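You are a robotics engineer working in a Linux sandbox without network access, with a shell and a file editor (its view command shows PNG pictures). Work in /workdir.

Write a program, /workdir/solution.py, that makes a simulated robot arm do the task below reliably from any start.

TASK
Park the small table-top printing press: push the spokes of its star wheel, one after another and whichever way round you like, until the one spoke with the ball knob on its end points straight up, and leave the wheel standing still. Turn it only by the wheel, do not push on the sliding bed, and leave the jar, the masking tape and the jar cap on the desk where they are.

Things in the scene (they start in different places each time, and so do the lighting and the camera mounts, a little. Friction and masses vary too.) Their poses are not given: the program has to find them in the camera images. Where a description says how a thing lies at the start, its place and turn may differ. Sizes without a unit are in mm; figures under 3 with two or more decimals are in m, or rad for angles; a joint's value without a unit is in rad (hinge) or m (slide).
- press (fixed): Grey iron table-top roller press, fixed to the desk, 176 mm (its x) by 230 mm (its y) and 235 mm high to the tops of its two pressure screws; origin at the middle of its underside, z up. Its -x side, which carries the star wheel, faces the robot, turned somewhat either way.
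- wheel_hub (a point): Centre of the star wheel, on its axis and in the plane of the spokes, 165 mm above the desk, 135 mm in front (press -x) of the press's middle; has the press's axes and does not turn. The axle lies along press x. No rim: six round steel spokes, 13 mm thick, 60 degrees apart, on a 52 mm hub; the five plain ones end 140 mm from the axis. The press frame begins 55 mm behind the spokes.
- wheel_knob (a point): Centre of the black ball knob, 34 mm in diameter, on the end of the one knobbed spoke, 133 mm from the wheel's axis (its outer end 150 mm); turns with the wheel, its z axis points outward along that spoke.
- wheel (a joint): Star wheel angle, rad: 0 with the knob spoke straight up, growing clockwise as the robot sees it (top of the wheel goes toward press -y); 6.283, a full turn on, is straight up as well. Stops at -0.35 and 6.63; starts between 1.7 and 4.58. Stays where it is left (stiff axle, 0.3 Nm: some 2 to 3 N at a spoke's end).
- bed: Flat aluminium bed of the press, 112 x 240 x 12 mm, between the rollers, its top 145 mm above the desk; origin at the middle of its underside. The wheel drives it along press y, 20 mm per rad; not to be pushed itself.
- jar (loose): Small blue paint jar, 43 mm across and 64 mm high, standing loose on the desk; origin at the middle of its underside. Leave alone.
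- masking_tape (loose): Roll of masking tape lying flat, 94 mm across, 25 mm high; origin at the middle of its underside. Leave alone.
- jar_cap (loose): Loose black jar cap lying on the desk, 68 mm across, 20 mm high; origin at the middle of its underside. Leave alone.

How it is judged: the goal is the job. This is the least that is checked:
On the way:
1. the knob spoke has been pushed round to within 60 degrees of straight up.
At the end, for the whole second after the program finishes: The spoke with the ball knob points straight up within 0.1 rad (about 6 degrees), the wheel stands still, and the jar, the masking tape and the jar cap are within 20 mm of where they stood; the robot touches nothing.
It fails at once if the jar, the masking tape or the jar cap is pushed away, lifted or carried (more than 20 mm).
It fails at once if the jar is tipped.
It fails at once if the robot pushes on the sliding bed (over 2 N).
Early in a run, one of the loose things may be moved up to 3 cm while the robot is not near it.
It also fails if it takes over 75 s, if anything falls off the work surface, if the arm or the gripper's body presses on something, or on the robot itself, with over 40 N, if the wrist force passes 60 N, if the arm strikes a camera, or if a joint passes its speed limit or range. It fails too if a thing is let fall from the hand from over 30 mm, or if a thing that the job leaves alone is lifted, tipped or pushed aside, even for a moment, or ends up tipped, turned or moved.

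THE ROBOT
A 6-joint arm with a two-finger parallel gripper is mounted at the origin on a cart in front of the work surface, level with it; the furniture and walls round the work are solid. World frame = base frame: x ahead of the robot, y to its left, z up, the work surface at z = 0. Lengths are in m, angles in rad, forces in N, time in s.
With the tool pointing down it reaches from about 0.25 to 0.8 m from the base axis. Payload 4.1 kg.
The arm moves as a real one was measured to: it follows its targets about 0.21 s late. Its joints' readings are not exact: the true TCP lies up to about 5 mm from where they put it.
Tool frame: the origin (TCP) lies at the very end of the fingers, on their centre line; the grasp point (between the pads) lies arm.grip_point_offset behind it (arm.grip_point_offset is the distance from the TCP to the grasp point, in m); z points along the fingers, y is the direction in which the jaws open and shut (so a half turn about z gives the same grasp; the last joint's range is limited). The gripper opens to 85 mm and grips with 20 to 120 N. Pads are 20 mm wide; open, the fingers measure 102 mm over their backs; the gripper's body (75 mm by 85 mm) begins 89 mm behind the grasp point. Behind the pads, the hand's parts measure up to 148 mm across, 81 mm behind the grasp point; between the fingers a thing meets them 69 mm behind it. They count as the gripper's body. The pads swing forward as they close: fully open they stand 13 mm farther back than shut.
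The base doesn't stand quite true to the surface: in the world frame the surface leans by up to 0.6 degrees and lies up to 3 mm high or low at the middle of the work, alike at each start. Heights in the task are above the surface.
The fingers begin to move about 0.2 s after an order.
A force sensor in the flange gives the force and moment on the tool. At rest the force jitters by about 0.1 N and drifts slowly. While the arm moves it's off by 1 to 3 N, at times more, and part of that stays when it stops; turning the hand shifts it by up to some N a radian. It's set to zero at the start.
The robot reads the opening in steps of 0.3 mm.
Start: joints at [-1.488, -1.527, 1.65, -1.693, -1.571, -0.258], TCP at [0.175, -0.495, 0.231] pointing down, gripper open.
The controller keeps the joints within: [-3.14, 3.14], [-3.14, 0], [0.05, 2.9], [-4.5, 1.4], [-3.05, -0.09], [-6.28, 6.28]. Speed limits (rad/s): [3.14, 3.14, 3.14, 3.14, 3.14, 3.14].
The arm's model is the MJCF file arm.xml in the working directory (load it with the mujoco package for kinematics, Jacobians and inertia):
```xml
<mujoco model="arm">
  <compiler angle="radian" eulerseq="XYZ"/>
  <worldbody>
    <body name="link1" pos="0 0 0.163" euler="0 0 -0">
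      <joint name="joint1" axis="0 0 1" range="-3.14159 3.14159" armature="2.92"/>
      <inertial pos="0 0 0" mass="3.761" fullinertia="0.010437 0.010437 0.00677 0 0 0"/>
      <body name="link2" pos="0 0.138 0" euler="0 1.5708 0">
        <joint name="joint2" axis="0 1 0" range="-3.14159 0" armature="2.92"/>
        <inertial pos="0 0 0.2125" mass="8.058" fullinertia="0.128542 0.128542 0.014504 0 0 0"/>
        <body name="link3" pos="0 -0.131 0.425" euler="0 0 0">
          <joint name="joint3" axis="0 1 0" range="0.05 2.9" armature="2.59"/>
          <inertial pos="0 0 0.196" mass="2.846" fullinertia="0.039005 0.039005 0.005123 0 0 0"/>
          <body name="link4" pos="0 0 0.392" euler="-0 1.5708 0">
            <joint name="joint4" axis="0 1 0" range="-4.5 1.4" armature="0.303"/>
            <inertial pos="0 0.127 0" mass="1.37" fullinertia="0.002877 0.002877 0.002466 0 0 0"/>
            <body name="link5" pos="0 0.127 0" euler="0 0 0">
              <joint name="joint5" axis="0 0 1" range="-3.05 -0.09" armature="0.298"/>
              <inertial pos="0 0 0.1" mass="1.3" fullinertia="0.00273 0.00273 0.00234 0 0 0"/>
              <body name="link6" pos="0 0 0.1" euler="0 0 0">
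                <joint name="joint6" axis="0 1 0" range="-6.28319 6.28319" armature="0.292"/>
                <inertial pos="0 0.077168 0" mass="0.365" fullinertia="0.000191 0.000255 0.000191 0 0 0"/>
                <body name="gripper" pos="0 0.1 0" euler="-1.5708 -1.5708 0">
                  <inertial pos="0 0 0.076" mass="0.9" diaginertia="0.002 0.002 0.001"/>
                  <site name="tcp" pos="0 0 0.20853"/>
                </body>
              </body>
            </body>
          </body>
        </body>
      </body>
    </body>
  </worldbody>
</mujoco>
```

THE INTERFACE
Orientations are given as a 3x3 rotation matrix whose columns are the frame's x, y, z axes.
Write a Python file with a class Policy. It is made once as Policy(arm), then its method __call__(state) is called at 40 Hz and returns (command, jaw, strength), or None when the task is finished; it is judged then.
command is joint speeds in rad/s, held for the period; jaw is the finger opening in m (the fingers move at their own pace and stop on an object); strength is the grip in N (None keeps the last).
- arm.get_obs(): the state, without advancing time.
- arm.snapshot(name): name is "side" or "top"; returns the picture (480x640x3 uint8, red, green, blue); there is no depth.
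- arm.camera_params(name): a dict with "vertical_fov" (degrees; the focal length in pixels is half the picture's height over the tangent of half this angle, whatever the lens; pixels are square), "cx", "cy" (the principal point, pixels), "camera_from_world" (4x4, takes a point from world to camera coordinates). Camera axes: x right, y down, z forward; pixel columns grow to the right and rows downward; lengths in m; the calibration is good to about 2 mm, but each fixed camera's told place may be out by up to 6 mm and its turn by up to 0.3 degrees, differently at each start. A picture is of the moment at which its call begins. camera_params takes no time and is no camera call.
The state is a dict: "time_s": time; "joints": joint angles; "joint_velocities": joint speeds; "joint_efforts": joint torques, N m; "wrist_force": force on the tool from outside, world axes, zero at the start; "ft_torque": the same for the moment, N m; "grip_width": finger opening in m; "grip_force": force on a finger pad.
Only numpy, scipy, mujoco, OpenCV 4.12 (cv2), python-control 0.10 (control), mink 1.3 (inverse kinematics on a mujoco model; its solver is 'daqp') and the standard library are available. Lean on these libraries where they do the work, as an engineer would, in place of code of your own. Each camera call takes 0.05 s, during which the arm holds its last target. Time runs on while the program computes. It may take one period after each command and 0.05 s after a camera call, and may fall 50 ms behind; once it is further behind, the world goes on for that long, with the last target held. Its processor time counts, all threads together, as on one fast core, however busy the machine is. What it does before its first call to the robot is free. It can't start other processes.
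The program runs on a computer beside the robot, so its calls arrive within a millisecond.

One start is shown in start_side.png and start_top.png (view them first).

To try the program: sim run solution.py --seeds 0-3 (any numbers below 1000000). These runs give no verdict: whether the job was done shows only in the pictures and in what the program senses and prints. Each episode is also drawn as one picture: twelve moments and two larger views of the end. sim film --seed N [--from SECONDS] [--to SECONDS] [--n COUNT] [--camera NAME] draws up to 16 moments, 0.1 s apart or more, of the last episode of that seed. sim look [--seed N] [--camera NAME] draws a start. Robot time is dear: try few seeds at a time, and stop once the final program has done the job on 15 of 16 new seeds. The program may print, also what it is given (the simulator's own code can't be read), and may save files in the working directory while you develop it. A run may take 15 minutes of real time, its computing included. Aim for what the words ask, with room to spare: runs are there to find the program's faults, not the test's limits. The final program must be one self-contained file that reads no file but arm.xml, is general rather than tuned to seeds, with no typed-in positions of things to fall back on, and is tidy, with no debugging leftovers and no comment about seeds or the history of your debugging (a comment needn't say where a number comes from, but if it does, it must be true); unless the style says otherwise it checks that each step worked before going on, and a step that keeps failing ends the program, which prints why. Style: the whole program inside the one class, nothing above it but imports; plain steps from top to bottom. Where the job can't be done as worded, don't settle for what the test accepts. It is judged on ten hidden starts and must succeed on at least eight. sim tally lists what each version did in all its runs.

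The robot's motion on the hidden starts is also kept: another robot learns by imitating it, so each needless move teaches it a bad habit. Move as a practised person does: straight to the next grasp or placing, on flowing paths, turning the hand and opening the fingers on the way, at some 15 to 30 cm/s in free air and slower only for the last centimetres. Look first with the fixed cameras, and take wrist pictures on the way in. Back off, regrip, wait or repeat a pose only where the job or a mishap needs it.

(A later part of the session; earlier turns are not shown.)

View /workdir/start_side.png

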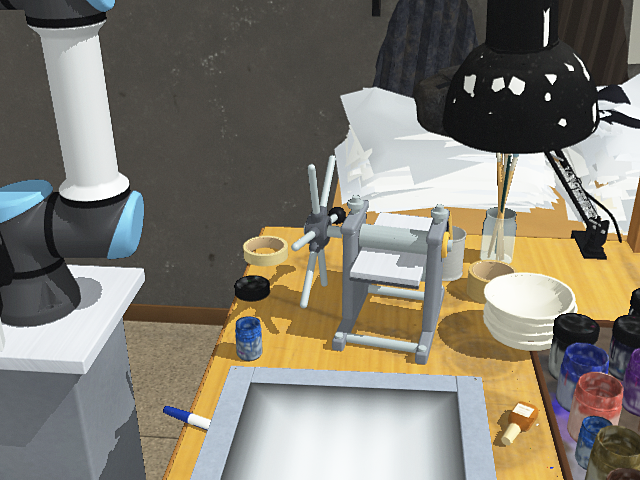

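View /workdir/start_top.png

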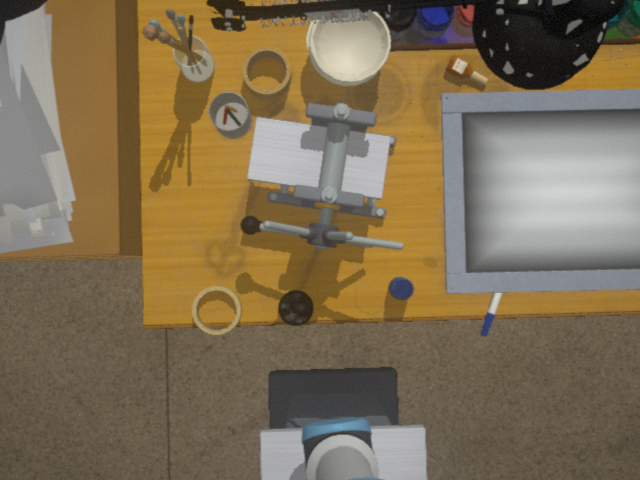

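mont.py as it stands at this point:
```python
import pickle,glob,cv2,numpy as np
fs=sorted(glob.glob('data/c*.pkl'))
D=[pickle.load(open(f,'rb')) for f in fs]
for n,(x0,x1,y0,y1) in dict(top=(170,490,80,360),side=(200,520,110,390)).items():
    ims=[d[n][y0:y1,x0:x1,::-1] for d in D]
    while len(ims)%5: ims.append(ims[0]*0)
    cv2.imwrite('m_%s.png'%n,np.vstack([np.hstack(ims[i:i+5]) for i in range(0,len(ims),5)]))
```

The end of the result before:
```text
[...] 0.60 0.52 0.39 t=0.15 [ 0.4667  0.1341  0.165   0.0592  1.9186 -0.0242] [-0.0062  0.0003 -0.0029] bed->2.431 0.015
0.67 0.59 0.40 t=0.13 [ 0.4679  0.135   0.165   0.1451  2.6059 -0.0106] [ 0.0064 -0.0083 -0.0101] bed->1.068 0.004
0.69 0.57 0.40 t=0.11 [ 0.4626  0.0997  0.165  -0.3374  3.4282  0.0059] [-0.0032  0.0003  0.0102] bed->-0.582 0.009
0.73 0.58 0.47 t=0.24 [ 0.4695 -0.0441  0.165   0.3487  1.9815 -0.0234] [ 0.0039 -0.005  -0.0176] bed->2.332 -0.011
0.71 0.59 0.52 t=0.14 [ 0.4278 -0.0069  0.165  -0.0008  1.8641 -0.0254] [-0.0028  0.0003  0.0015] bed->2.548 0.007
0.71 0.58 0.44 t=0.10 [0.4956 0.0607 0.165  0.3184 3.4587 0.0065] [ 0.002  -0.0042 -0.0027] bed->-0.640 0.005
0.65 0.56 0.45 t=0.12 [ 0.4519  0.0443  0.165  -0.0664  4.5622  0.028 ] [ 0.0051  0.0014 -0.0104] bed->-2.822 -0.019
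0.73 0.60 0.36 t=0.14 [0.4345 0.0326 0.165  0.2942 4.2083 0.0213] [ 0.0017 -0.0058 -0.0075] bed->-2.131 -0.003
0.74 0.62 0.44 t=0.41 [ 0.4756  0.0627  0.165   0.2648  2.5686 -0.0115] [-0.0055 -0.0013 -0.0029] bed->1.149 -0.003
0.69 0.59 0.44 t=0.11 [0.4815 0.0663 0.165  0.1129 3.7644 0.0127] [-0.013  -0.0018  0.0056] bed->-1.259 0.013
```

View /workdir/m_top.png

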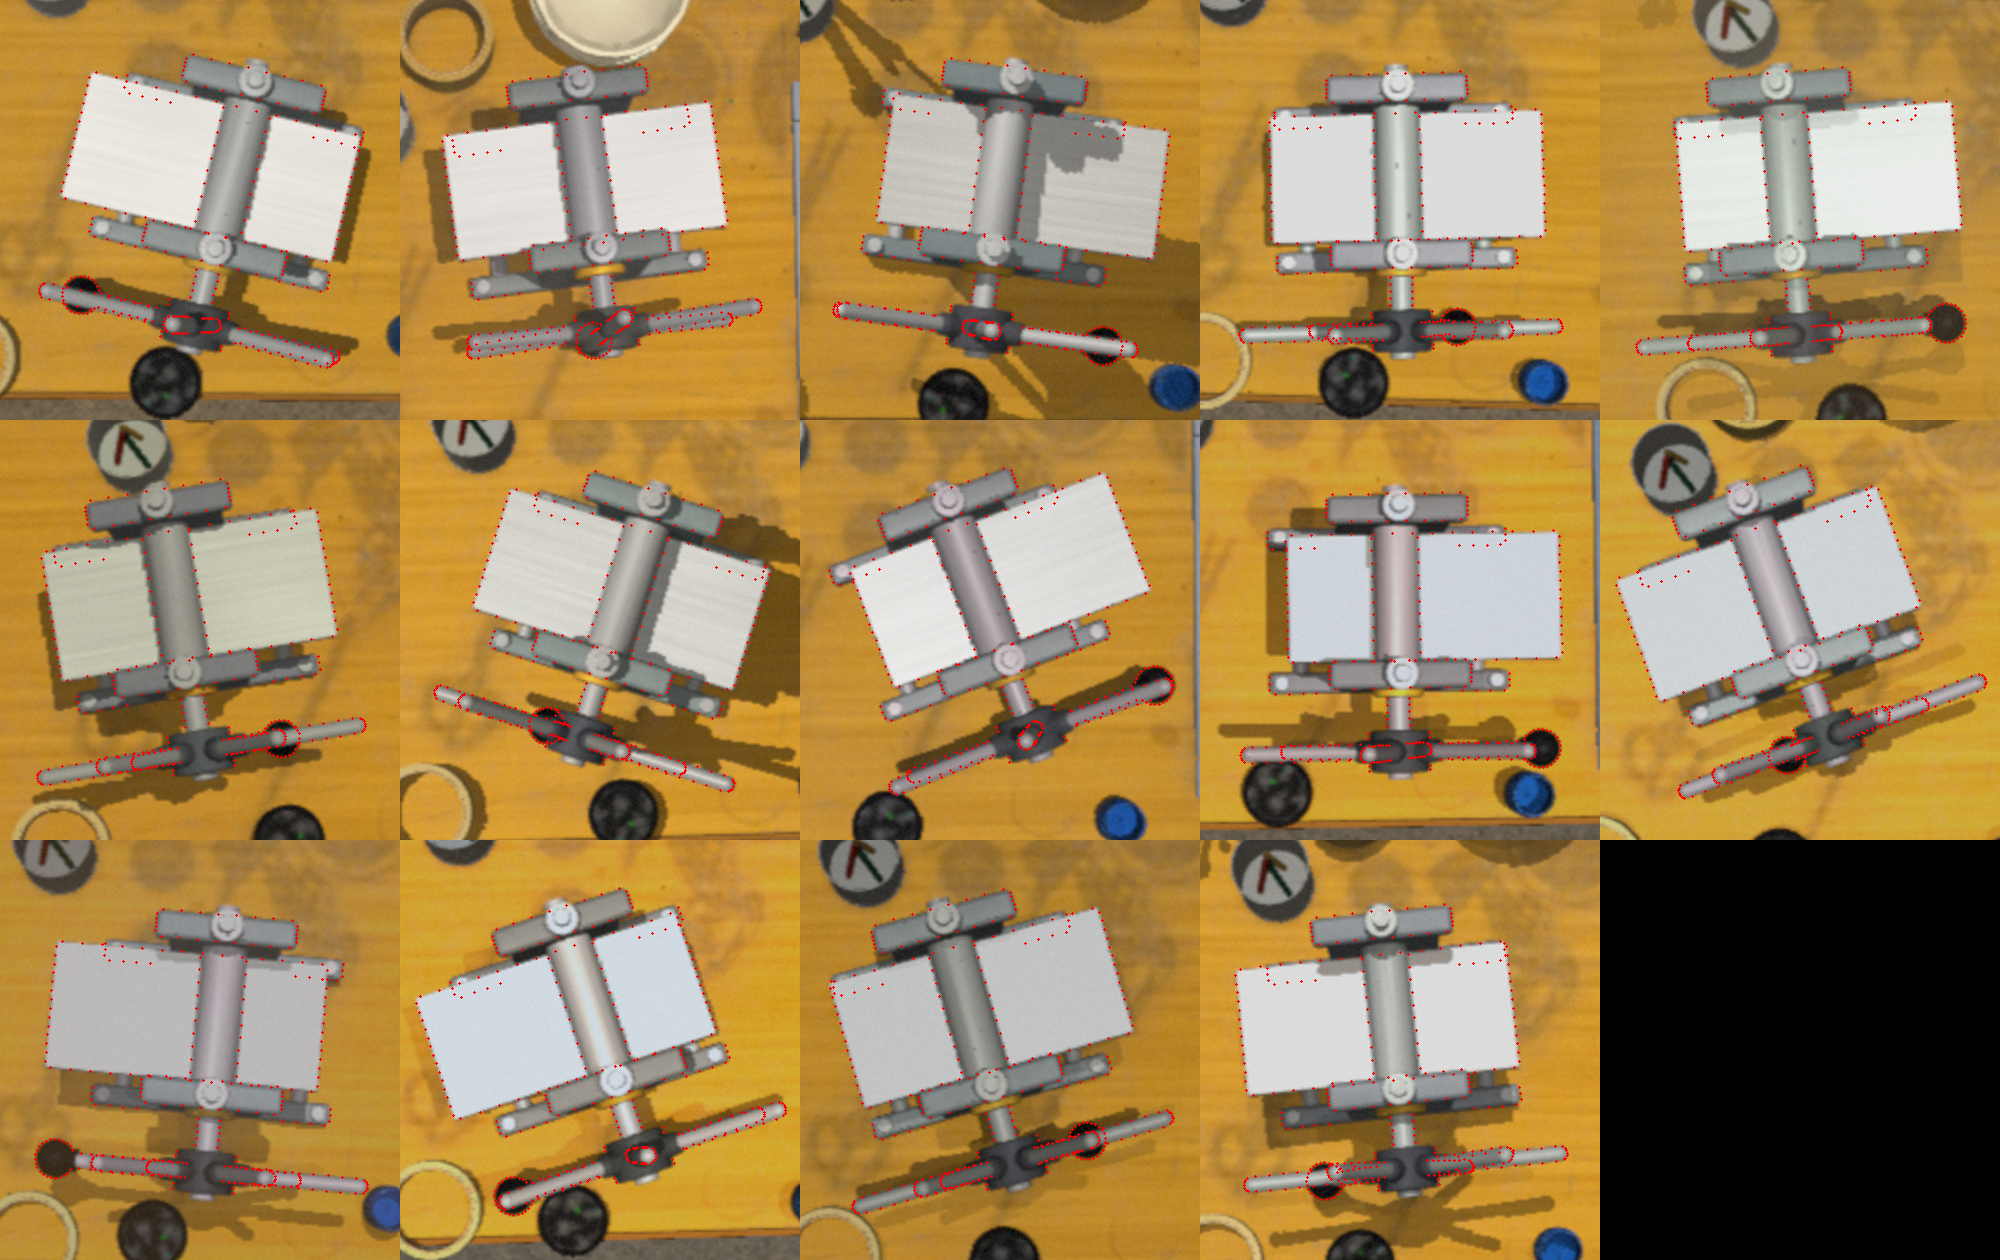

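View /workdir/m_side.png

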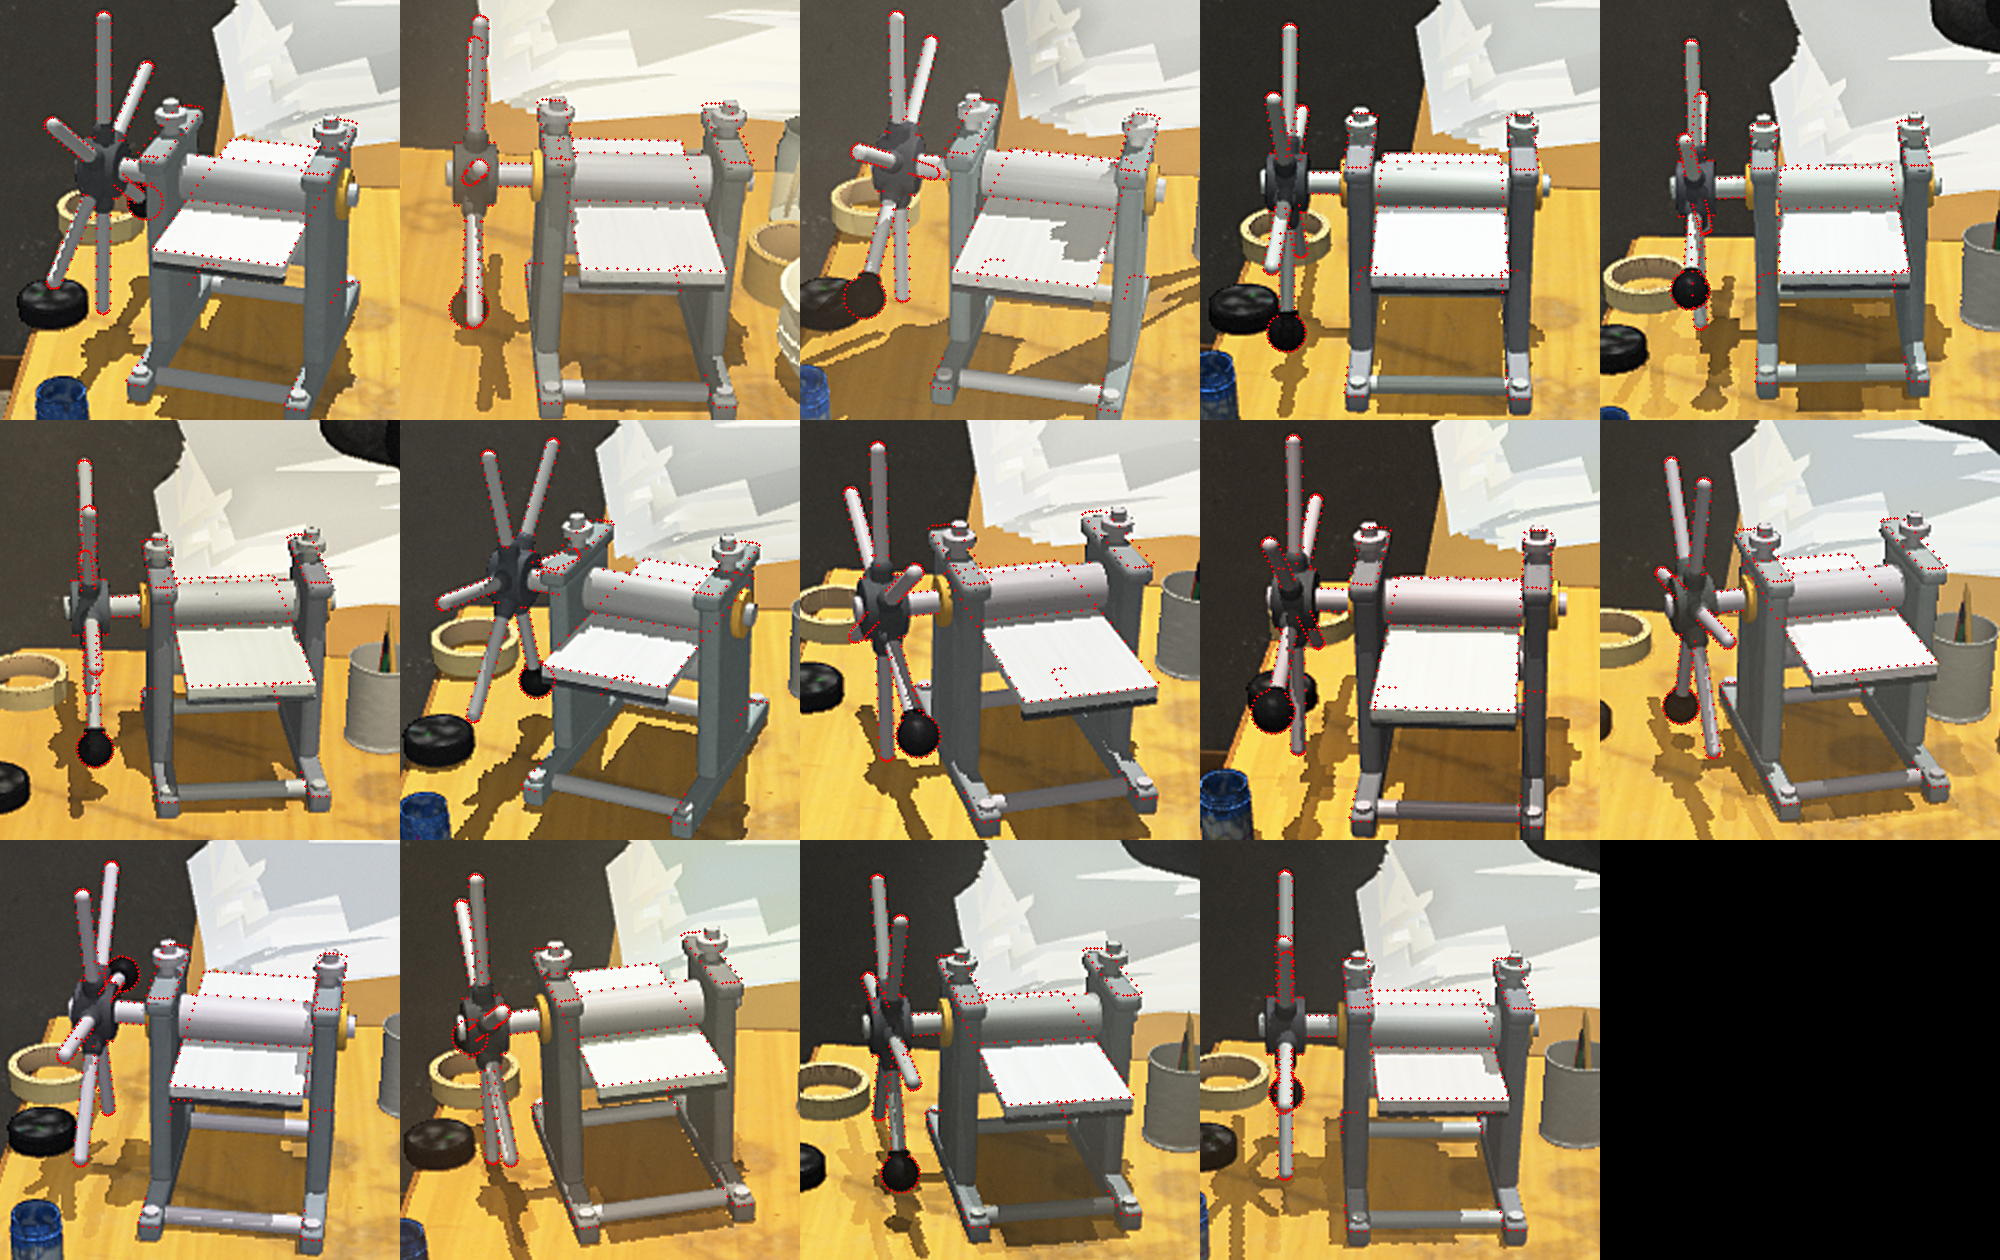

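```bash
cd /workdir; cat > kin.py <<'E'
import numpy as np, mujoco, itertools
from scipy.spatial.transform import Rotation as Ro
m=mujoco.MjModel.from_xml_path('arm.xml');d=mujoco.MjData(m)
np.set_printoptions(precision=2,suppress=True,linewidth=200)
q0=np.array([-1.488,-1.527,1.65,-1.693,-1.571,-0.258])
def fk(q):
    d.qpos[:]=q;mujoco.mj_kinematics(m,d);mujoco.mj_comPos(m,d);return d.site_xpos[0].copy(),d.site_xmat[0].reshape(3,3).copy()
def ik(p,R,q):
    q=q.copy()
    for i in range(100):
        a,B=fk(q);J=np.zeros((6,6));mujoco.mj_jacSite(m,d,J[:3],J[3:],0)
        e=np.r_[p-a,Ro.from_matrix(R@B.T).as_rotvec()]
        if abs(e).max()<1e-5:return q
        s=np.linalg.solve(J.T@J+1e-5*np.eye(6),J.T@e);q+=s*min(1,.3/abs(s).max())
    return q*np.nan
print(fk(q0))
def hand(a,tilt,al):
    z=Ro.from_rotvec([al*a,0,0]).apply([np.sin(tilt),0,-np.cos(tilt)])
    u=np.array([0,-np.sin(a),np.cos(a)])
    y=np.cross(z,u);y/=np.linalg.norm(y)
    return np.c_[np.cross(y,z),y,z],u
# rough closed hand: boxes (z0,z1,half x,half y) behind the tip
boxes=[(.038,.06,.014,.028),(.06,.085,.018,.05),(.085,.108,.02,.07),(.108,.21,.0375,.0425)]
pts=np.array([(x*hx,y*hy,-z) for z0,z1,hx,hy in boxes for z in np.linspace(z0,z1,5) for x in np.linspace(-1,1,5) for y in np.linspace(-1,1,9)])
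for tilt,al in itertools.product(np.radians([35,45,55]),[0,.33,.5,1]):
    cl=[];ef=[]
    for a in np.radians([0,30,60]):
        R,u=hand(a,tilt,al);P=u*.09+R[:,2]*.018+pts@R.T
        c=9
        for k in range(6):
            b=a+k*np.pi/3;w=np.array([0,-np.sin(b),np.cos(b)])
            c=min(c,np.linalg.norm(P-np.clip(P@w,0,.133)[:,None]*w,axis=1).min()-.0065,np.linalg.norm(P-.133*w,axis=1).min()-.017)
        cl.append(c*1000);ef.append(abs(R[0,1]))
    Q=[];trav=[]
    for x,y,yaw in itertools.product([.41,.56],[-.06,.15],[-.38,.38]):
        Z=Ro.from_rotvec([0,0,yaw]).as_matrix();q=np.array([-.3,-1.8,2.2,-2.4,-1.57,0]);qs=[]
        for a in np.radians(np.linspace(-60,60,13)):
            R,u=hand(a,tilt,al)
            q=ik(np.array([x,y,.165])+Z@(u*.09+R[:,2]*.018),Z@R,q);qs.append(q)
        Q+=qs;trav.append(abs(np.diff(qs,axis=0)).max(0)/np.radians(10))
    print(round(np.degrees(tilt)),al,'clear',np.array(cl).round(),'axial',np.array(ef),'min',np.min(Q,0),'max',np.max(Q,0),'dq/da',np.max(trav,0))
E
python3 kin.py
```

```text
(array([ 0.18, -0.49,  0.23]), array([[ 0.33, -0.94, -0.  ],
       [-0.94, -0.33,  0.  ],
       [-0.  , -0.  , -1.  ]]))
35 0 clear [-7. -2.  6.] axial [0.   0.58 0.78] min [-1.   -2.35  1.9  -2.69 -2.01 -2.39] max [ 0.45 -1.41  2.5  -1.83 -0.97  1.59] dq/da [0.41 0.24 0.24 0.32 0.23 1.61]
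35 0.33 clear [-7. -4.  0.] axial [0.   0.44 0.68] min [-1.22 -2.43  1.72 -2.81 -2.25 -1.97] max [ 0.57 -1.29  2.6  -1.65 -0.88  1.32] dq/da [0.77 0.41 0.34 0.68 0.72 1.01]
35 0.5 clear [-7. -5. -2.] axial [0.   0.35 0.58] min [-1.33 -2.53  1.63 -3.   -2.35 -1.73] max [ 0.61 -1.22  2.67 -1.47 -0.79  1.15] dq/da [1.13 0.63 0.41 1.04 1.05 0.73]
35 1 clear [-7. -7. -7.] axial [0. 0. 0.] min [-1.51 -2.76  1.36 -3.72 -2.72 -1.49] max [ 0.81 -0.99  2.82 -0.9  -0.42  1.12] dq/da [1.95 2.05 0.63 3.52 1.9  3.07]
45 0 clear [-2.  1.  7.] axial [0.   0.45 0.65] min [-1.13 -2.5   2.   -3.   -2.16 -2.56] max [ 0.53 -1.39  2.65 -1.72 -0.79  1.54] dq/da [0.51 0.29 0.24 0.4  0.36 1.35]
45 0.33 clear [-2. -1.  3.] axial [0.   0.33 0.54] min [-1.35 -2.69  1.85 -3.13 -2.38 -2.15] max [ 0.63 -1.29  2.71 -1.65 -0.73  1.28] dq/da [0.9  0.47 0.36 0.67 0.85 0.87]
45 0.5 clear [-2. -1.  1.] axial [0.   0.25 0.45] min [-1.46 -2.71  1.78 -3.23 -2.48 -1.89] max [ 0.66 -1.23  2.77 -1.48 -0.66  1.15] dq/da [1.33 0.95 0.44 1.03 1.31 0.71]
45 1 clear [-2. -2. -2.] axial [0. 0. 0.] min [nan nan nan nan nan nan] max [nan nan nan nan nan nan] dq/da [nan nan nan nan nan nan]
55 0 clear [2. 4. 9.] axial [0.   0.33 0.52] min [-1.3  -2.65  2.07 -3.36 -2.32 -2.89] max [ 0.6  -1.32  2.79 -1.35 -0.61  1.48] dq/da [0.66 0.41 0.24 0.56 0.53 1.27]
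55 0.33 clear [2. 3. 5.] axial [0.   0.23 0.41] min [-1.52 -3.    1.96 -3.46 -2.51 -2.78] max [ 0.68 -1.25  2.82 -1.2  -0.57  1.26] dq/da [1.08 0.77 0.37 1.11 1.04 1.34]
numpy/linalg/_linalg.py:2431: RuntimeWarning: invalid value encountered in det
  r = _umath_linalg.det(a, signature=signature)
Traceback (most recent call last):
  File "/workdir/kin.py", line 39, in <module>
    q=ik(np.array([x,y,.165])+Z@(u*.09+R[:,2]*.018),Z@R,q);qs.append(q)
  File "/workdir/kin.py", line 12, in ik
    e=np.r_[p-a,Ro.from_matrix(R@B.T).as_rotvec()]
                ~~~~~~~~~~~~~~^^^^^^^
  File "scipy/spatial/transform/_rotation.pyx", line 1159, in scipy.spatial.transform._rotation.Rotation.from_matrix
numpy.linalg.LinAlgError: SVD did not converge
```

```bash
cd /workdir; cat > solution.py <<'E'
import cv2
import mink
import mujoco
import numpy as np
from scipy.optimize import minimize_scalar
from scipy.spatial.transform import Rotation


class Policy:
    """Parks the press: finds it by fitting its outline in the fixed cameras, then
    pushes the spokes over the top of the wheel with the shut fingers, one after
    another, until the cameras show the knob straight up.

    Angles about the axle are like the wheel's: 0 is up, clockwise is positive.
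    A press pose is [hub x, hub y, hub z, yaw, wheel angle].
    """

    PERIOD = 0.025
    LAG = 0.21                # the arm follows its targets this late

    HUB_HEIGHT = 0.165
    PITCH = np.pi / 3         # from one spoke to the next
    SPOKE_RADIUS = 0.0065
    BED_TRAVEL = 0.020        # per rad; the bed is centred with the knob down
    FRAME, WHEEL, BED = 0, 1, 2

    TILT = np.radians(42)     # of the hand from vertical, towards the press
    SWAY = 0.25               # share of the spoke's angle that the hand leans with it
    DEPTH = 0.018             # length of finger that reaches past the spokes
    FINGER = 0.0085           # half the thickness of the shut fingers
    CLEAR = 0.045             # pulled back this far, the fingers pass the spokes
    RUN_UP = 0.28             # the fingers go in this angle behind their spoke
    HAND_OVER = np.pi / 6     # a spoke is left here for the next one
    CREEP = 0.2               # the last of the turn, made slowly after a look
    TOLERANCE = 0.05
    MAX_PUSHES = 5
    MAX_FORCE = 25.0

    class Failure(Exception):
        """The job can't go on; the message says why."""

    def __init__(self, arm):
        cv2.setNumThreads(1)
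        self.arm = arm
        model = mujoco.MjModel.from_xml_path("arm.xml")
        self.target = mink.Configuration(model)
        self.actual = mink.Configuration(model)
        self.task = mink.FrameTask("tcp", "site", position_cost=1.0, orientation_cost=0.3)
        self.limits = [mink.ConfigurationLimit(model),
                       mink.VelocityLimit(model, {f"joint{i}": 2.4 for i in range(1, 7)})]
        self.outline = self.build_outline()
        self.program = self.park()

    def __call__(self, state):
        self.state = state
        try:
            speeds = next(self.program, None)
        except self.Failure as reason:
            print(f"Stopped: {reason}")
            return None
        return None if speeds is None else (speeds, 0.0, 40.0)

    # ------------------------------------------------------------------ the job

    def park(self):
        """The whole job; yields joint speeds, one set per period."""
        wheel = self.find_press()
        goal = 0.0 if wheel < np.pi else 2 * np.pi

        for count in range(self.MAX_PUSHES):
            # Take the spoke that comes to the top next (0 is the knob's, 1 is ahead of it).
            way, left = np.sign(goal - wheel), abs(goal - wheel)
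            spoke = min(int(left / self.PITCH), 2)
            ahead = way * spoke * self.PITCH - goal     # its angle less the wheel's
            entry = dict(angle=wheel + ahead - way * self.RUN_UP, side=way,
                         radius=0.105 if spoke else 0.082)

            # Put the fingers in behind it.
            if count == 0:
                yield from self.approach(entry)
            else:
                yield from self.step_over(entry)

            # Far from the goal, push it over the top and go on to the next spoke.
            if left > self.PITCH + self.HAND_OVER + 0.1:
                yield from self.follow(self.push(way * self.HAND_OVER))
                wheel = way * self.HAND_OVER - ahead + self.measure_lead(ahead)
                continue

            # The last push: see how the spoke lies on the fingers, and end it to suit.
            end = goal + ahead
            yield from self.follow(self.push(end - way * min(self.CREEP, left / 2)) - 0.15)
            lead = self.measure_lead(ahead)
            self.glide(0.8, angle=end - np.clip(lead, -self.CREEP, self.CREEP))
            yield from self.follow(0.9)

            # Let go, and check the result with both cameras.
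            yield from self.withdraw()
            wheel = self.measure_wheel(goal, "top", "side")
            if abs(goal - wheel) < self.TOLERANCE:
                print(f"Parked in {count + 1} pushes, {wheel - goal:+.3f} rad from straight up.")
                return

        yield from self.withdraw()
        raise self.Failure(f"the knob is {wheel - goal:+.2f} rad off after {self.MAX_PUSHES} pushes")

    def approach(self, entry):
        """Go straight from the start to the front of the wheel and curve in."""
        self.target.update(self.state["joints"])
        self.start = self.target.get_transform_frame_to_world("tcp", "site")
        self.place = dict(entry, out=self.CLEAR + 0.03, away=1.0)
        self.glides, self.clock = [], 0.0
        front = self.hand_pose(**dict(self.place, away=0.0))
        time = np.linalg.norm(front.translation() - self.start.translation()) / 0.3 + 0.6
        self.glide(time, away=0.0)
        yield from self.follow(time - 0.55)
        self.glide(0.9, out=0.0)
        yield from self.follow(0.65)

    def step_over(self, entry):
        """Draw the fingers out, swing them past the spokes and put them in again."""
        time = 0.5 + 0.45 * abs(entry["angle"] - self.place["angle"])
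        self.glide(0.5, out=self.CLEAR)
        yield from self.follow(0.05)
        self.glide(time, **entry)
        yield from self.follow(max(time - 0.25, 0.45))
        self.glide(0.6, out=0.0)
        yield from self.follow(0.35)

    def push(self, angle):
        """Start the fingers round the axle to this angle; returns the time it takes."""
        time = abs(angle - self.place["angle"]) / 1.1 + 0.6
        self.glide(time, angle=angle)
        return time

    def withdraw(self):
        """Ease off the spoke, draw the fingers out and come to rest."""
        self.glide(0.5, angle=self.place["angle"] - self.place["side"] * 0.15)
        yield from self.follow(0.1, guarded=False)
        self.glide(0.7, out=self.CLEAR + 0.015)
        yield from self.follow(0.7 + self.LAG / 2, guarded=False)

    def measure_lead(self, ahead):
        """The angle by which the pushed spoke is seen beyond where the joints put it."""
        self.actual.update(self.arm.get_obs()["joints"])
        tcp = self.actual.get_transform_frame_to_world("tcp", "site").translation()
        expected = minimize_scalar(
            lambda a: np.linalg.norm(self.hand_pose(**dict(self.place, angle=a)).translation() - tcp),
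            bounds=self.place["angle"] + np.array([-0.5, 0.5]), options={"xatol": 1e-3}).x - ahead
        return self.measure_wheel(expected, "top") - expected

    # ------------------------------------------------------------------- motion

    def hand_pose(self, angle, side, radius, out, away):
        """The TCP pose that lays the back of a finger on a spoke standing at `angle`,
        `radius` from the axle, to push it the way `side` (+1 or -1); then pulled back
        along the axle by `out`, and taken the share `away` of the way to the start."""
        along = np.array([0.0, -np.sin(angle), np.cos(angle)])
        forward = np.array([0.0, -np.cos(angle), -np.sin(angle)])
        lean = self.SWAY * angle
        z = np.array([np.sin(self.TILT), np.cos(self.TILT) * np.sin(lean),
                      -np.cos(self.TILT) * np.cos(lean)])
        y = np.cross(z, along)
        y /= np.linalg.norm(y)
        behind = side * (self.FINGER + self.SPOKE_RADIUS) / (y @ forward)
        tip = radius * along - behind * forward + self.DEPTH * z - [out, 0.0, 0.0]
        axes = mink.SO3.from_matrix(self.press_axes @ np.column_stack([np.cross(y, z), y, z]))
        position = self.hub + self.press_axes @ tip
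        return mink.SE3.from_rotation_and_translation(
            axes.interpolate(self.start.rotation(), float(np.clip(away, 0, 1))),
            position + away * (self.start.translation() - position))

    def glide(self, time, **ends):
        """Start hand_pose's arguments towards new values; glides may overlap."""
        for name, end in ends.items():
            self.glides.append((name, end - self.place[name], self.clock, time))
            self.place[name] = end

    def follow(self, time, guarded=True):
        """Run the glides for this long."""
        for _ in range(round(time / self.PERIOD)):
            force = np.linalg.norm(self.state["wrist_force"])
            if guarded and force > self.MAX_FORCE:
                self.place, self.glides = self.place_at(self.clock), []
                yield from self.withdraw()
                raise self.Failure(f"the hand met a force of {force:.0f} N")
            self.clock += self.PERIOD
            self.task.set_target(self.hand_pose(**self.place_at(self.clock)))
            speeds = mink.solve_ik(self.target, [self.task], self.PERIOD, "daqp",
                                   damping=1e-6, limits=self.limits)
            self.target.integrate_inplace(speeds, self.PERIOD)
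            yield speeds

    def place_at(self, clock):
        """hand_pose's arguments at this moment. Each glide has a steady speed between
        two sine ramps."""
        place = dict(self.place)
        for name, change, begin, time in self.glides:
            if clock < begin + time:
                ramp = min(0.6, time / 2)
                t = np.maximum(clock - begin - np.array([0.0, time - ramp]), 0.0)
                run = np.where(t < ramp, t / 2 - ramp * np.sin(np.pi * t / ramp) / (2 * np.pi),
                               t - ramp / 2)
                place[name] -= change * (1 - (run[0] - run[1]) / (time - ramp))
        return place

    # ------------------------------------------------------------------- vision

    def find_press(self):
        """Find the hub and the press's axes; returns the wheel's angle."""
        self.cameras = {name: self.arm.camera_params(name) for name in ("top", "side")}
        everything = [self.FRAME, self.WHEEL, self.BED]
        for _ in range(3):
            top, side = self.arm.snapshot("top"), self.arm.snapshot("side")

            # From above: the frame, then the wheel and the bed, then all together.
            pose = self.rough_pose(top)
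            c, s = np.cos(pose[3]), np.sin(pose[3])
            shifts = np.array([[6 * c, 6 * s, 0, 0, 0], [-6 * s, 6 * c, 0, 0, 0],
                               [4 * s, -4 * c, 0, 40, 0]]) / 1000
            pose = self.refine("top", self.edge_map("top", top, pose, 2.0), pose, [self.FRAME], shifts, 2)
            edges = self.edge_map("top", top, pose, 0.8)
            poses = self.turned(pose, np.arange(1.5, 4.8, 0.025))
            pose = poses[self.match("top", edges, poses, [self.WHEEL, self.BED]).argmax()]
            pose = self.refine("top", edges, pose, everything, [*shifts / 2, [0, 0, 0, 0, 0.05]], 4)
            quality = self.match("top", edges, [pose], everything)[0]

            # From the side: the same press, shifted by the two cameras' errors.
            grid = np.linspace(-0.024, 0.024, 17)
            poses = pose + [[dx, 0, dz, 0, 0] for dx in grid for dz in grid]
            other = poses[self.match("side", self.edge_map("side", side, pose, 1.5), poses, everything).argmax()]
            other = self.refine("side", self.edge_map("side", side, pose, 0.8), other, everything,
                                np.diag([0.003, 0, 0.003, 0, 0.15])[[0, 2, 4]], 4)
            self.log=(quality,pose,other)
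            if quality > 0.35 and abs(other[4] - pose[4]) < 0.12:
                self.poses = {"top": pose, "side": other}
                self.hub = np.array([(pose[0] + other[0]) / 2, pose[1], self.HUB_HEIGHT])
                self.press_axes = Rotation.from_euler("z", pose[3]).as_matrix()
                return (pose[4] + other[4]) / 2
        raise self.Failure("the press was not found in the pictures")

    def measure_wheel(self, expected, *names):
        """The wheel's angle in new pictures from these cameras."""
        angles = np.arange(-0.35, 6.63, 0.03)
        views = [(name, self.edge_map(name, self.arm.snapshot(name), self.poses[name], 0.8))
                 for name in names]
        for _ in range(2):
            scores = np.mean([self.match(name, edges, self.turned(self.poses[name], angles),
                                         [self.WHEEL, self.BED]) for name, edges in views], axis=0)
            best = angles[scores.argmax()]
            angles = best + np.linspace(-0.03, 0.03, 21)
        if scores.max() < 0.2:
            raise self.Failure("the wheel can't be seen")
        return best

    def rough_pose(self, picture):
        """Match the press's plan shape, at every yaw, to what is grey in the top picture."""
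        cell = 0.005
        x, y = np.meshgrid(np.arange(0.2, 0.95, cell), np.arange(-0.45, 0.55, cell), indexing="ij")
        u, v, _ = self.project("top", x, y, np.full_like(x, self.HUB_HEIGHT - 0.01))
        plan = cv2.remap(cv2.blur(self.greyness(picture), (3, 3)), u, v, cv2.INTER_LINEAR, borderValue=0.5)
        rows, columns = np.arange(-16, 53), np.arange(-36, 37)
        dx, dy = np.meshgrid(rows * cell, columns * cell, indexing="ij")
        found = []
        for yaw in np.radians(np.arange(-39, 40, 3)):
            deep = dx * np.cos(yaw) + dy * np.sin(yaw)
            wide = abs(dy * np.cos(yaw) - dx * np.sin(yaw))

            def box(front, back, half_width):
                return (deep > front) & (deep < back) & (wide < half_width)

            press = (box(-0.007, 0.007, 0.12) | box(-0.018, 0.018, 0.026) | box(0, 0.06, 0.01)
                     | box(0.055, 0.215, 0.06) | box(0.06, 0.19, 0.09))
            desk = (box(-0.035, 0.055, 0.12) | box(0, 0.235, 0.09)) & ~press
            shape = np.float32(press / press.sum() - desk / desk.sum())
            _, score, _, (j, i) = cv2.minMaxLoc(cv2.matchTemplate(plan, shape, cv2.TM_CCORR))
            found.append((score, x[i - rows[0], 0], y[0, j - columns[0]], self.HUB_HEIGHT, yaw, np.pi))
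        return np.array(max(found)[1:])

    def refine(self, name, edges, pose, parts, steps, rounds):
        """Improve a pose by ever finer searches along each of the steps."""
        for level in range(rounds):
            for step in steps:
                poses = pose + np.outer(np.linspace(-1, 1, 9), step) * 0.6 ** level
                pose = poses[self.match(name, edges, poses, parts).argmax()]
        return pose

    def match(self, name, edges, poses, parts):
        """For each pose, how well these parts' outline lies on the picture's edges (0 to 1)."""
        outline = self.outline[np.isin(self.outline[:, 8], parts)]
        point, tangent = outline[:, :3], outline[:, 3:6]
        radius, bearing, part = outline[:, 6:].T
        x, y, z, yaw, wheel = np.float32(poses).T[:, :, None]
        turn = wheel * (part == self.WHEEL)
        slide = (wheel - np.pi) * self.BED_TRAVEL * (part == self.BED)
        cos, sin = np.cos(turn), np.sin(turn)

        def pixels(p):
            across = p[:, 1] * cos - p[:, 2] * sin + slide
            return self.project(name, x + p[:, 0] * np.cos(yaw) - across * np.sin(yaw),
                                y + p[:, 0] * np.sin(yaw) + across * np.cos(yaw),
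                                z + p[:, 1] * sin + p[:, 2] * cos)

        u, v, scale = pixels(point)
        u_on, v_on, _ = pixels(point + 0.01 * tangent)
        normal = np.arctan2(v_on - v, u_on - u) + bearing
        nu, nv = np.cos(normal), np.sin(normal)
        tensor, (left, top) = edges
        uu, uv, vv = cv2.split(cv2.remap(tensor, u + nu * radius * scale - left,
                                         v + nv * radius * scale - top, cv2.INTER_LINEAR))
        contrast = np.sqrt(np.maximum(uu * nu * nu + 2 * uv * nu * nv + vv * nv * nv, 0))
        return np.tanh(2 * contrast).mean(axis=1)

    def edge_map(self, name, picture, pose, blur):
        """The structure tensor of greyness and brightness round the press, and its corner."""
        u, v, scale = self.project(name, pose[0] + 0.1, pose[1], pose[2])
        reach = int(0.25 * scale)
        left, top = max(int(u) - reach, 0), max(int(v) - reach, 0)
        crop = picture[top:top + 2 * reach, left:left + 2 * reach]
        brightness = 0.5 * np.log(np.float32(cv2.cvtColor(crop, cv2.COLOR_RGB2GRAY)) + 20)
        tensor = 0
        for channel in (self.greyness(crop), brightness):
            smooth = cv2.GaussianBlur(channel, (0, 0), blur) * (blur / 3)
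            du, dv = cv2.Sobel(smooth, cv2.CV_32F, 1, 0), cv2.Sobel(smooth, cv2.CV_32F, 0, 1)
            tensor = tensor + cv2.merge([du * du, du * dv, dv * dv])
        return tensor, (left, top)

    def project(self, name, x, y, z):
        """Pixel column, pixel row and pixels per metre of world points."""
        camera = self.cameras[name]
        right, down, depth = (np.float32(a * x + b * y + c * z + d)
                              for a, b, c, d in camera["camera_from_world"][:3].tolist())
        scale = float(240 / np.tan(np.radians(camera["vertical_fov"]) / 2)) / depth
        return right * scale + float(camera["cx"]), down * scale + float(camera["cy"]), scale

    @staticmethod
    def greyness(picture):
        """1 on the grey press, 0 on the yellow desk, in light and in shadow."""
        red, blue = np.float32(picture[..., 0]), np.float32(picture[..., 2])
        return 1 - np.clip((red - blue) / (red + blue + 10) / 0.6, 0, 1)

    @staticmethod
    def turned(pose, angles):
        """The same pose with each of these wheel angles."""
        return np.column_stack([np.tile(pose[:4], (len(angles), 1)), angles])

    def build_outline(self):
        """Outline samples in the hub's frame, knob up. A row holds a point, a tangent, the
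        radius of the rod or ball there, the outline's bearing from the tangent, and the part."""
        rows = []

        def ring(part, point, tangent, radius, bearings):
            rows.extend([*point, *tangent, radius, np.radians(b), part] for b in bearings)

        def line(part, a, b, count, radius=0.0):
            tangent = np.subtract(b, a) / np.linalg.norm(np.subtract(b, a))
            for point in np.linspace(a, b, count):
                ring(part, point, tangent, radius, (90, -90) if radius else (90,))

        bar, foot, bed = np.array([0.208, 0.018, 0.145]) - self.HUB_HEIGHT
        line(self.FRAME, (0.022, 0, 0), (0.046, 0, 0), 5, 0.0095)     # axle
        line(self.FRAME, (0.085, 0, 0), (0.185, 0, 0), 10, 0.020)     # roller
        for k in (-1, 1):
            line(self.FRAME, (k * 0.012, 0, 0), (k * 0.016, 0, 0), 2, 0.026)     # hub
            for x in (0.065, 0.205):                                  # the two cheeks
                line(self.FRAME, (x + k * 0.0115, -0.054, bar), (x + k * 0.0115, 0.054, bar), 8)
                line(self.FRAME, (x - 0.007, k * 0.059, bar), (x + 0.007, k * 0.059, bar), 5)
                line(self.FRAME, (x - 0.006, k * 0.115, foot), (x + 0.006, k * 0.115, foot), 3)
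                line(self.FRAME, (x - 0.01, k * 0.07, foot), (x - 0.01, k * 0.11, foot), 4)
            line(self.BED, (0.135 + k * 0.056, -0.115, bed), (0.135 + k * 0.056, 0.115, bed), 14)
            line(self.BED, (0.084, k * 0.12, bed), (0.186, k * 0.12, bed), 14)
        for k in range(6):
            along = np.array([0, -np.sin(k * self.PITCH), np.cos(k * self.PITCH)])
            line(self.WHEEL, along * 0.045, along * (0.13 if k else 0.11), 8, self.SPOKE_RADIUS)
            if k:
                ring(self.WHEEL, along * 0.1335, along, self.SPOKE_RADIUS, np.linspace(-60, 60, 7))
            else:
                ring(self.WHEEL, along * 0.133, along, 0.017, np.linspace(-150, 150, 24))
        return np.float32(rows)
E
cat > off.py <<'E'
# offline dry run: perception on saved pictures; motion with an ideal wheel, rough hand clearances
import numpy as np,pickle,glob,time,itertools,mink
from scipy.spatial.transform import Rotation as Ro
from solution import Policy
np.set_printoptions(precision=3,suppress=True,linewidth=200)
class A:
    def __init__(s,d): s.d=d
    def snapshot(s,n): return s.d[n]
    def camera_params(s,n): return s.d[n+'_p']
for f in sorted(glob.glob('data/c*.pkl')):
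    p=Policy(A(pickle.load(open(f,'rb'))));t=time.process_time();w=p.find_press();t1=time.process_time();a=p.measure_wheel(w,'top');t2=time.process_time()
    print('%.2f %.3f'%(t1-t,t2-t1),'%.2f'%p.log[0],p.log[1],p.log[2]-p.log[1],'%.3f %.3f'%(a-w,p.measure_wheel(w,'side')-w))
boxes=[(0,.038,.01,.0085),(.045,.06,.014,.024),(.06,.085,.018,.045),(.085,.108,.02,.065),(.108,.21,.0375,.0425)]
pts=np.array([(x*hx,y*hy,-z) for z0,z1,hx,hy in boxes for z in np.linspace(z0,z1,5) for x in np.linspace(-1,1,5) for y in np.linspace(-1,1,7)])
q0=np.array([-1.488,-1.527,1.65,-1.693,-1.571,-0.258])
for x,y,yaw,w in itertools.product([.41,.56],[-.06,.15],[-.38,.38],[2.05,3.1,3.2,4.25]):
    p=Policy(None);S=dict(w=w,ph='')
    def fp():
        p.hub=np.array([x,y,.165]);p.press_axes=Ro.from_euler('z',yaw).as_matrix();return w
    p.find_press=fp;p.measure_lead=lambda a:0.;p.measure_wheel=lambda e,*n:e
    op=p.push
    def push(a): S['push']=(p.place['angle']+p.place['side']*p.RUN_UP);return op(a)
    p.push=push
    q=q0.copy();Q=[];V=[];C={};TP=[]
    while True:
        r=p(dict(joints=q,wrist_force=np.zeros(3)))
        if r is None:break
        q=q+r[0]*.025;Q.append(q);V.append(r[0])
        T=p.target.get_transform_frame_to_world('tcp','site');TP.append(T.translation().copy())
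        pl=p.place_at(p.clock);side=pl['side']
        if 'push' in S: S['sp']=S.pop('push');S['n']=S.get('n',0)+1
        if 'sp' not in S: S['sp']=w
        contact=pl['out']<.004 and S.get('n') and side*(pl['angle']-S['sp'])>0
        if contact: S['sp']=pl['angle']
        near=pl['out']<.004 and abs(pl['angle']-S['sp'])<.16
        P=(T.translation()+pts@T.rotation().as_matrix().T-p.hub)@p.press_axes
        c=9
        for k in range(6):
            b=S['sp']+k*np.pi/3;u=np.array([0,-np.sin(b),np.cos(b)])
            c=min(c,np.linalg.norm(P-np.clip(P@u,0,.133)[:,None]*u,axis=1).min()-.0065)
            if pl['out']>.03:c=min(c,np.linalg.norm(P-.133*u,axis=1).min()-.017)
        key='near' if near else 'appr' if not S.get('n') else 'free'
        if pl['out']>.03 or key=='appr' or abs(pl['angle']-S['sp'])>.2: C[key]=min(C.get(key,9),c)
    Q=np.array(Q);V=np.array(V);sp=np.linalg.norm(np.diff(TP,axis=0),axis=1)/.025
    print(x,y,yaw,w,'T %.1f v %.2f'%(len(Q)*.025,sp.max()),'qd',abs(V).max(0).round(1),'q',Q.min(0).round(1),Q.max(0).round(1),{k:round(v*1000) for k,v in C.items()})
E
OMP_NUM_THREADS=1 python3 off.py | grep -v Parked
```

```text
0.48 0.007 0.56 [ 0.433  0.063  0.165 -0.233  4.047] [-0.004  0.    -0.002  0.     0.   ] -0.002 -0.002
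0.41 0.006 0.47 [ 0.545 -0.012  0.165  0.103  3.187] [-0.001  0.     0.003  0.     0.   ] -0.003 -0.000
0.44 0.006 0.57 [ 0.439  0.021  0.165 -0.126  2.133] [0.007 0.    0.002 0.    0.   ] 0.001 -0.002
0.39 0.006 0.59 [0.429 0.026 0.165 0.051 2.725] [-0.007  0.    -0.004  0.    -0.017] 0.006 -0.006
0.40 0.006 0.52 [0.467 0.134 0.165 0.06  1.923] [-0.006  0.     0.001  0.     0.   ] -0.002 0.001
0.44 0.006 0.59 [0.468 0.135 0.165 0.145 2.611] [ 0.006  0.    -0.008  0.    -0.015] 0.008 -0.007
0.43 0.006 0.57 [ 0.463  0.1    0.165 -0.337  3.43 ] [-0.003  0.     0.     0.     0.005] -0.003 0.003
0.66 0.007 0.58 [ 0.47  -0.044  0.165  0.349  1.98 ] [ 0.004  0.    -0.005  0.    -0.017] 0.010 -0.005
0.57 0.006 0.59 [ 0.428 -0.007  0.165 -0.     1.865] [-0.003  0.     0.001  0.     0.   ] -0.001 -0.001
0.43 0.007 0.58 [0.496 0.061 0.165 0.318 3.457] [ 0.002  0.    -0.004  0.     0.   ] -0.000 -0.003
0.40 0.007 0.56 [ 0.452  0.044  0.165 -0.067  4.557] [ 0.005  0.     0.002  0.    -0.005] 0.012 -0.003
0.41 0.006 0.60 [0.435 0.033 0.165 0.295 4.208] [ 0.002  0.    -0.006  0.    -0.008] 0.003 0.000
0.34 0.007 0.62 [0.476 0.063 0.165 0.264 2.57 ] [-0.006  0.    -0.001  0.    -0.008] 0.003 -0.000
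0.43 0.006 0.59 [0.482 0.066 0.165 0.113 3.762] [-0.013  0.    -0.002  0.     0.005] -0.002 0.004
0.41 -0.06 -0.38 2.05 T 8.3 v 0.30 qd [2.4 1.3 0.8 2.4 2.  1.8] q [-1.8 -2.7  1.7 -2.6 -1.8 -0.5] [-0.2 -1.5  2.6 -1.3 -0.8  0.3] {'appr': -1, 'free': -6}
0.41 -0.06 -0.38 3.1 T 9.3 v 0.30 qd [2.4 1.3 0.8 2.4 2.  1.8] q [-1.8 -2.7  1.7 -2.7 -2.  -0.8] [ 0.  -1.5  2.6 -1.3 -0.8  0.3] {'appr': -1, 'free': -3}
0.41 -0.06 -0.38 3.2 T 9.9 v 0.30 qd [2.4 1.3 0.9 2.4 2.1 1.7] q [-1.6 -2.8  1.7 -2.9 -2.2 -0.9] [ 0.2 -1.5  2.5 -1.3 -0.8  0.3] {'appr': -1, 'free': -3}
0.41 -0.06 -0.38 4.25 T 9.0 v 0.30 qd [2.4 1.2 0.9 1.6 2.1 1.6] q [-1.5 -2.6  1.7 -2.9 -2.2 -0.9] [ 0.2 -1.5  2.5 -1.7 -1.1  0.2] {'appr': -1, 'free': -6}
0.41 -0.06 0.38 2.05 T 8.3 v 0.30 qd [1.2 1.1 0.4 1.8 0.5 2.4] q [-1.5 -2.5  1.7 -1.9 -1.6 -2. ] [-1.  -1.5  2.4 -1.5 -0.8 -0.3] {'appr': -1, 'free': -6}
0.41 -0.06 0.38 3.1 T 9.2 v 0.30 qd [1.7 1.2 0.5 2.4 0.5 2.4] q [-1.7 -2.9  1.7 -2.  -1.6 -3.1] [-0.9 -1.5  2.6 -0.8 -0.8 -0.3] {'appr': -1, 'free': -3}
0.41 -0.06 0.38 3.2 T 9.7 v 0.35 qd [2.4 1.7 1.1 2.4 1.1 2.4] q [-1.9 -3.1  1.7 -2.3 -1.6 -3.2] [-0.8 -1.5  2.7 -0.8 -0.8 -0.3] {'appr': 12, 'free': -2}
0.41 -0.06 0.38 4.25 T 8.7 v 0.35 qd [2.4 1.7 1.1 2.4 1.1 2.4] q [-1.9 -3.1  1.7 -2.3 -1.6 -3.2] [-0.8 -1.5  2.7 -0.8 -0.8 -0.3] {'appr': 12, 'free': -6}
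0.41 0.15 -0.38 2.05 T 9.0 v 0.34 qd [2.2 1.9 0.9 2.4 1.4 2.4] q [-2.1 -3.1  1.7 -2.7 -2.2 -0.6] [ 0.5 -1.5  2.8 -0.6 -0.9  1.2] {'appr': 11, 'free': -6}
0.41 0.15 -0.38 3.1 T 9.9 v 0.34 qd [2.2 1.9 0.9 2.4 1.4 2.4] q [-2.1 -3.1  1.7 -2.6 -2.3 -0.6] [ 0.7 -1.5  2.8 -0.6 -0.9  1.2] {'appr': 10, 'free': -3}
0.41 0.15 -0.38 3.2 T 10.6 v 0.30 qd [1.6 1.1 0.8 0.4 0.9 2.1] q [-1.5 -2.5  1.7 -2.6 -2.3 -0.5] [ 0.7 -1.5  2.6 -1.7 -1.5  1.3] {'appr': -1, 'free': -3}
0.41 0.15 -0.38 4.25 T 9.6 v 0.30 qd [1.6 1.  0.8 0.4 0.9 2.2] q [-1.5 -2.3  1.7 -2.6 -2.3 -0.5] [ 0.7 -1.5  2.4 -1.7 -1.6  1. ] {'appr': -1, 'free': -6}
0.41 0.15 0.38 2.05 T 8.9 v 0.30 qd [1.7 1.  0.5 1.4 1.3 1.5] q [-1.5 -2.5  1.7 -2.6 -1.6 -0.9] [ 0.  -1.5  2.5 -1.5 -0.8  0.2] {'appr': -1, 'free': -6}
0.41 0.15 0.38 3.1 T 9.9 v 0.30 qd [1.7 1.  0.5 1.4 1.3 1.3] q [-1.5 -2.5  1.7 -2.8 -1.7 -1.2] [ 0.3 -1.5  2.5 -1.5 -0.8  0.2] {'appr': -1, 'free': -3}
0.41 0.15 0.38 3.2 T 10.4 v 0.37 qd [2.4 2.4 1.  2.4 1.7 2.4] q [-1.8 -3.1  1.7 -3.  -1.9 -1.9] [ 0.5 -1.5  2.7 -1.2 -0.8  0.1] {'appr': -1, 'free': -3}
0.41 0.15 0.38 4.25 T 9.4 v 0.37 qd [2.4 2.4 1.  2.4 1.7 2.4] q [-1.8 -3.1  1.7 -3.  -1.9 -1.9] [ 0.5 -1.5  2.7 -1.2 -0.9 -0.1] {'appr': -1, 'free': -6}
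0.56 -0.06 -0.38 2.05 T 8.6 v 0.30 qd [1.2 0.8 0.6 1.5 1.2 2.2] q [-1.5 -2.   1.7 -2.9 -1.8 -0.5] [-0.1 -1.5  2.5 -1.7 -1.   1. ] {'appr': -1, 'free': -6}
0.56 -0.06 -0.38 3.1 T 9.5 v 0.30 qd [1.3 0.8 0.6 1.5 1.3 2.1] q [-1.5 -2.   1.7 -2.9 -2.  -0.8] [ 0.  -1.5  2.5 -1.7 -1.   1. ] {'appr': -1, 'free': -3}
0.56 -0.06 -0.38 3.2 T 10.2 v 0.30 qd [1.2 0.7 0.7 0.5 1.2 2.2] q [-1.5 -2.   1.7 -2.9 -2.1 -0.9] [ 0.1 -1.4  2.4 -1.7 -1.1  0.9] {'appr': -1, 'free': -3}
0.56 -0.06 -0.38 4.25 T 9.2 v 0.30 qd [1.1 0.7 0.7 0.5 1.2 2.3] q [-1.5 -2.   1.7 -2.9 -2.1 -0.9] [ 0.1 -1.4  2.3 -1.7 -1.4  0.5] {'appr': -1, 'free': -6}
0.56 -0.06 0.38 2.05 T 8.6 v 0.30 qd [0.7 0.7 0.5 0.9 0.5 2.3] q [-1.5 -1.9  1.7 -2.5 -1.6 -1.4] [-0.6 -1.4  2.2 -1.7 -0.8  0. ] {'appr': -1, 'free': -6}
0.56 -0.06 0.38 3.1 T 9.6 v 0.30 qd [0.7 0.8 0.6 0.9 0.5 2.3] q [-1.5 -2.1  1.7 -2.8 -1.6 -1.8] [-0.4 -1.4  2.4 -1.7 -0.8  0. ] {'appr': -1, 'free': -3}
0.56 -0.06 0.38 3.2 T 9.9 v 0.30 qd [0.7 0.9 0.9 1.1 0.5 2.2] q [-1.5 -2.4  1.7 -3.1 -1.6 -2. ] [-0.3 -1.5  2.7 -1.7 -0.8 -0.1] {'appr': -1, 'free': -3}
0.56 -0.06 0.38 4.25 T 8.9 v 0.30 qd [0.7 0.9 0.9 1.2 0.4 2.3] q [-1.5 -2.4  1.7 -3.1 -1.6 -2. ] [-0.3 -1.5  2.7 -1.7 -0.9 -0.3] {'appr': -1, 'free': -6}
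0.56 0.15 -0.38 2.05 T 9.2 v 0.30 qd [1.4 1.  0.8 1.8 0.9 2.3] q [-1.5 -2.3  1.7 -3.1 -2.1 -0.3] [ 0.4 -1.5  2.6 -1.7 -1.1  1.5] {'appr': -1, 'free': -6}
0.56 0.15 -0.38 3.1 T 10.1 v 0.30 qd [1.4 1.  0.8 1.8 1.  2.3] q [-1.5 -2.3  1.7 -3.1 -2.2 -0.4] [ 0.5 -1.3  2.6 -1.7 -1.1  1.5] {'appr': -1, 'free': -3}
0.56 0.15 -0.38 3.2 T 10.8 v 0.30 qd [1.2 0.8 0.7 0.5 0.8 2.3] q [-1.5 -2.1  1.7 -2.9 -2.3 -0.5] [ 0.6 -1.2  2.4 -1.7 -1.6  1.3] {'appr': -1, 'free': -3}
0.56 0.15 -0.38 4.25 T 9.8 v 0.30 qd [1.2 0.8 0.7 0.4 0.8 2.4] q [-1.5 -2.1  1.7 -2.7 -2.3 -0.5] [ 0.6 -1.2  2.3 -1.7 -1.6  1. ] {'appr': -1, 'free': -6}
0.56 0.15 0.38 2.05 T 9.2 v 0.30 qd [0.9 0.6 0.4 1.  0.9 2.2] q [-1.5 -1.9  1.7 -2.8 -1.6 -0.9] [ 0.  -1.5  2.3 -1.6 -0.8  0.5] {'appr': -1, 'free': -6}
0.56 0.15 0.38 3.1 T 10.1 v 0.30 qd [0.9 0.6 0.4 1.  0.9 2.1] q [-1.5 -1.9  1.7 -2.9 -1.6 -1.3] [ 0.2 -1.5  2.4 -1.6 -0.8  0.5] {'appr': -1, 'free': -3}
0.56 0.15 0.38 3.2 T 10.5 v 0.30 qd [1.3 0.8 0.9 0.9 1.1 2.1] q [-1.5 -2.4  1.7 -3.1 -1.8 -1.4] [ 0.3 -1.5  2.6 -1.7 -0.9  0.4] {'appr': -1, 'free': -3}
0.56 0.15 0.38 4.25 T 9.6 v 0.30 qd [1.3 0.8 0.9 0.9 1.  2.2] q [-1.5 -2.4  1.7 -3.1 -1.8 -1.4] [ 0.3 -1.5  2.6 -1.7 -1.   0.1] {'appr': -1, 'free': -6}
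```

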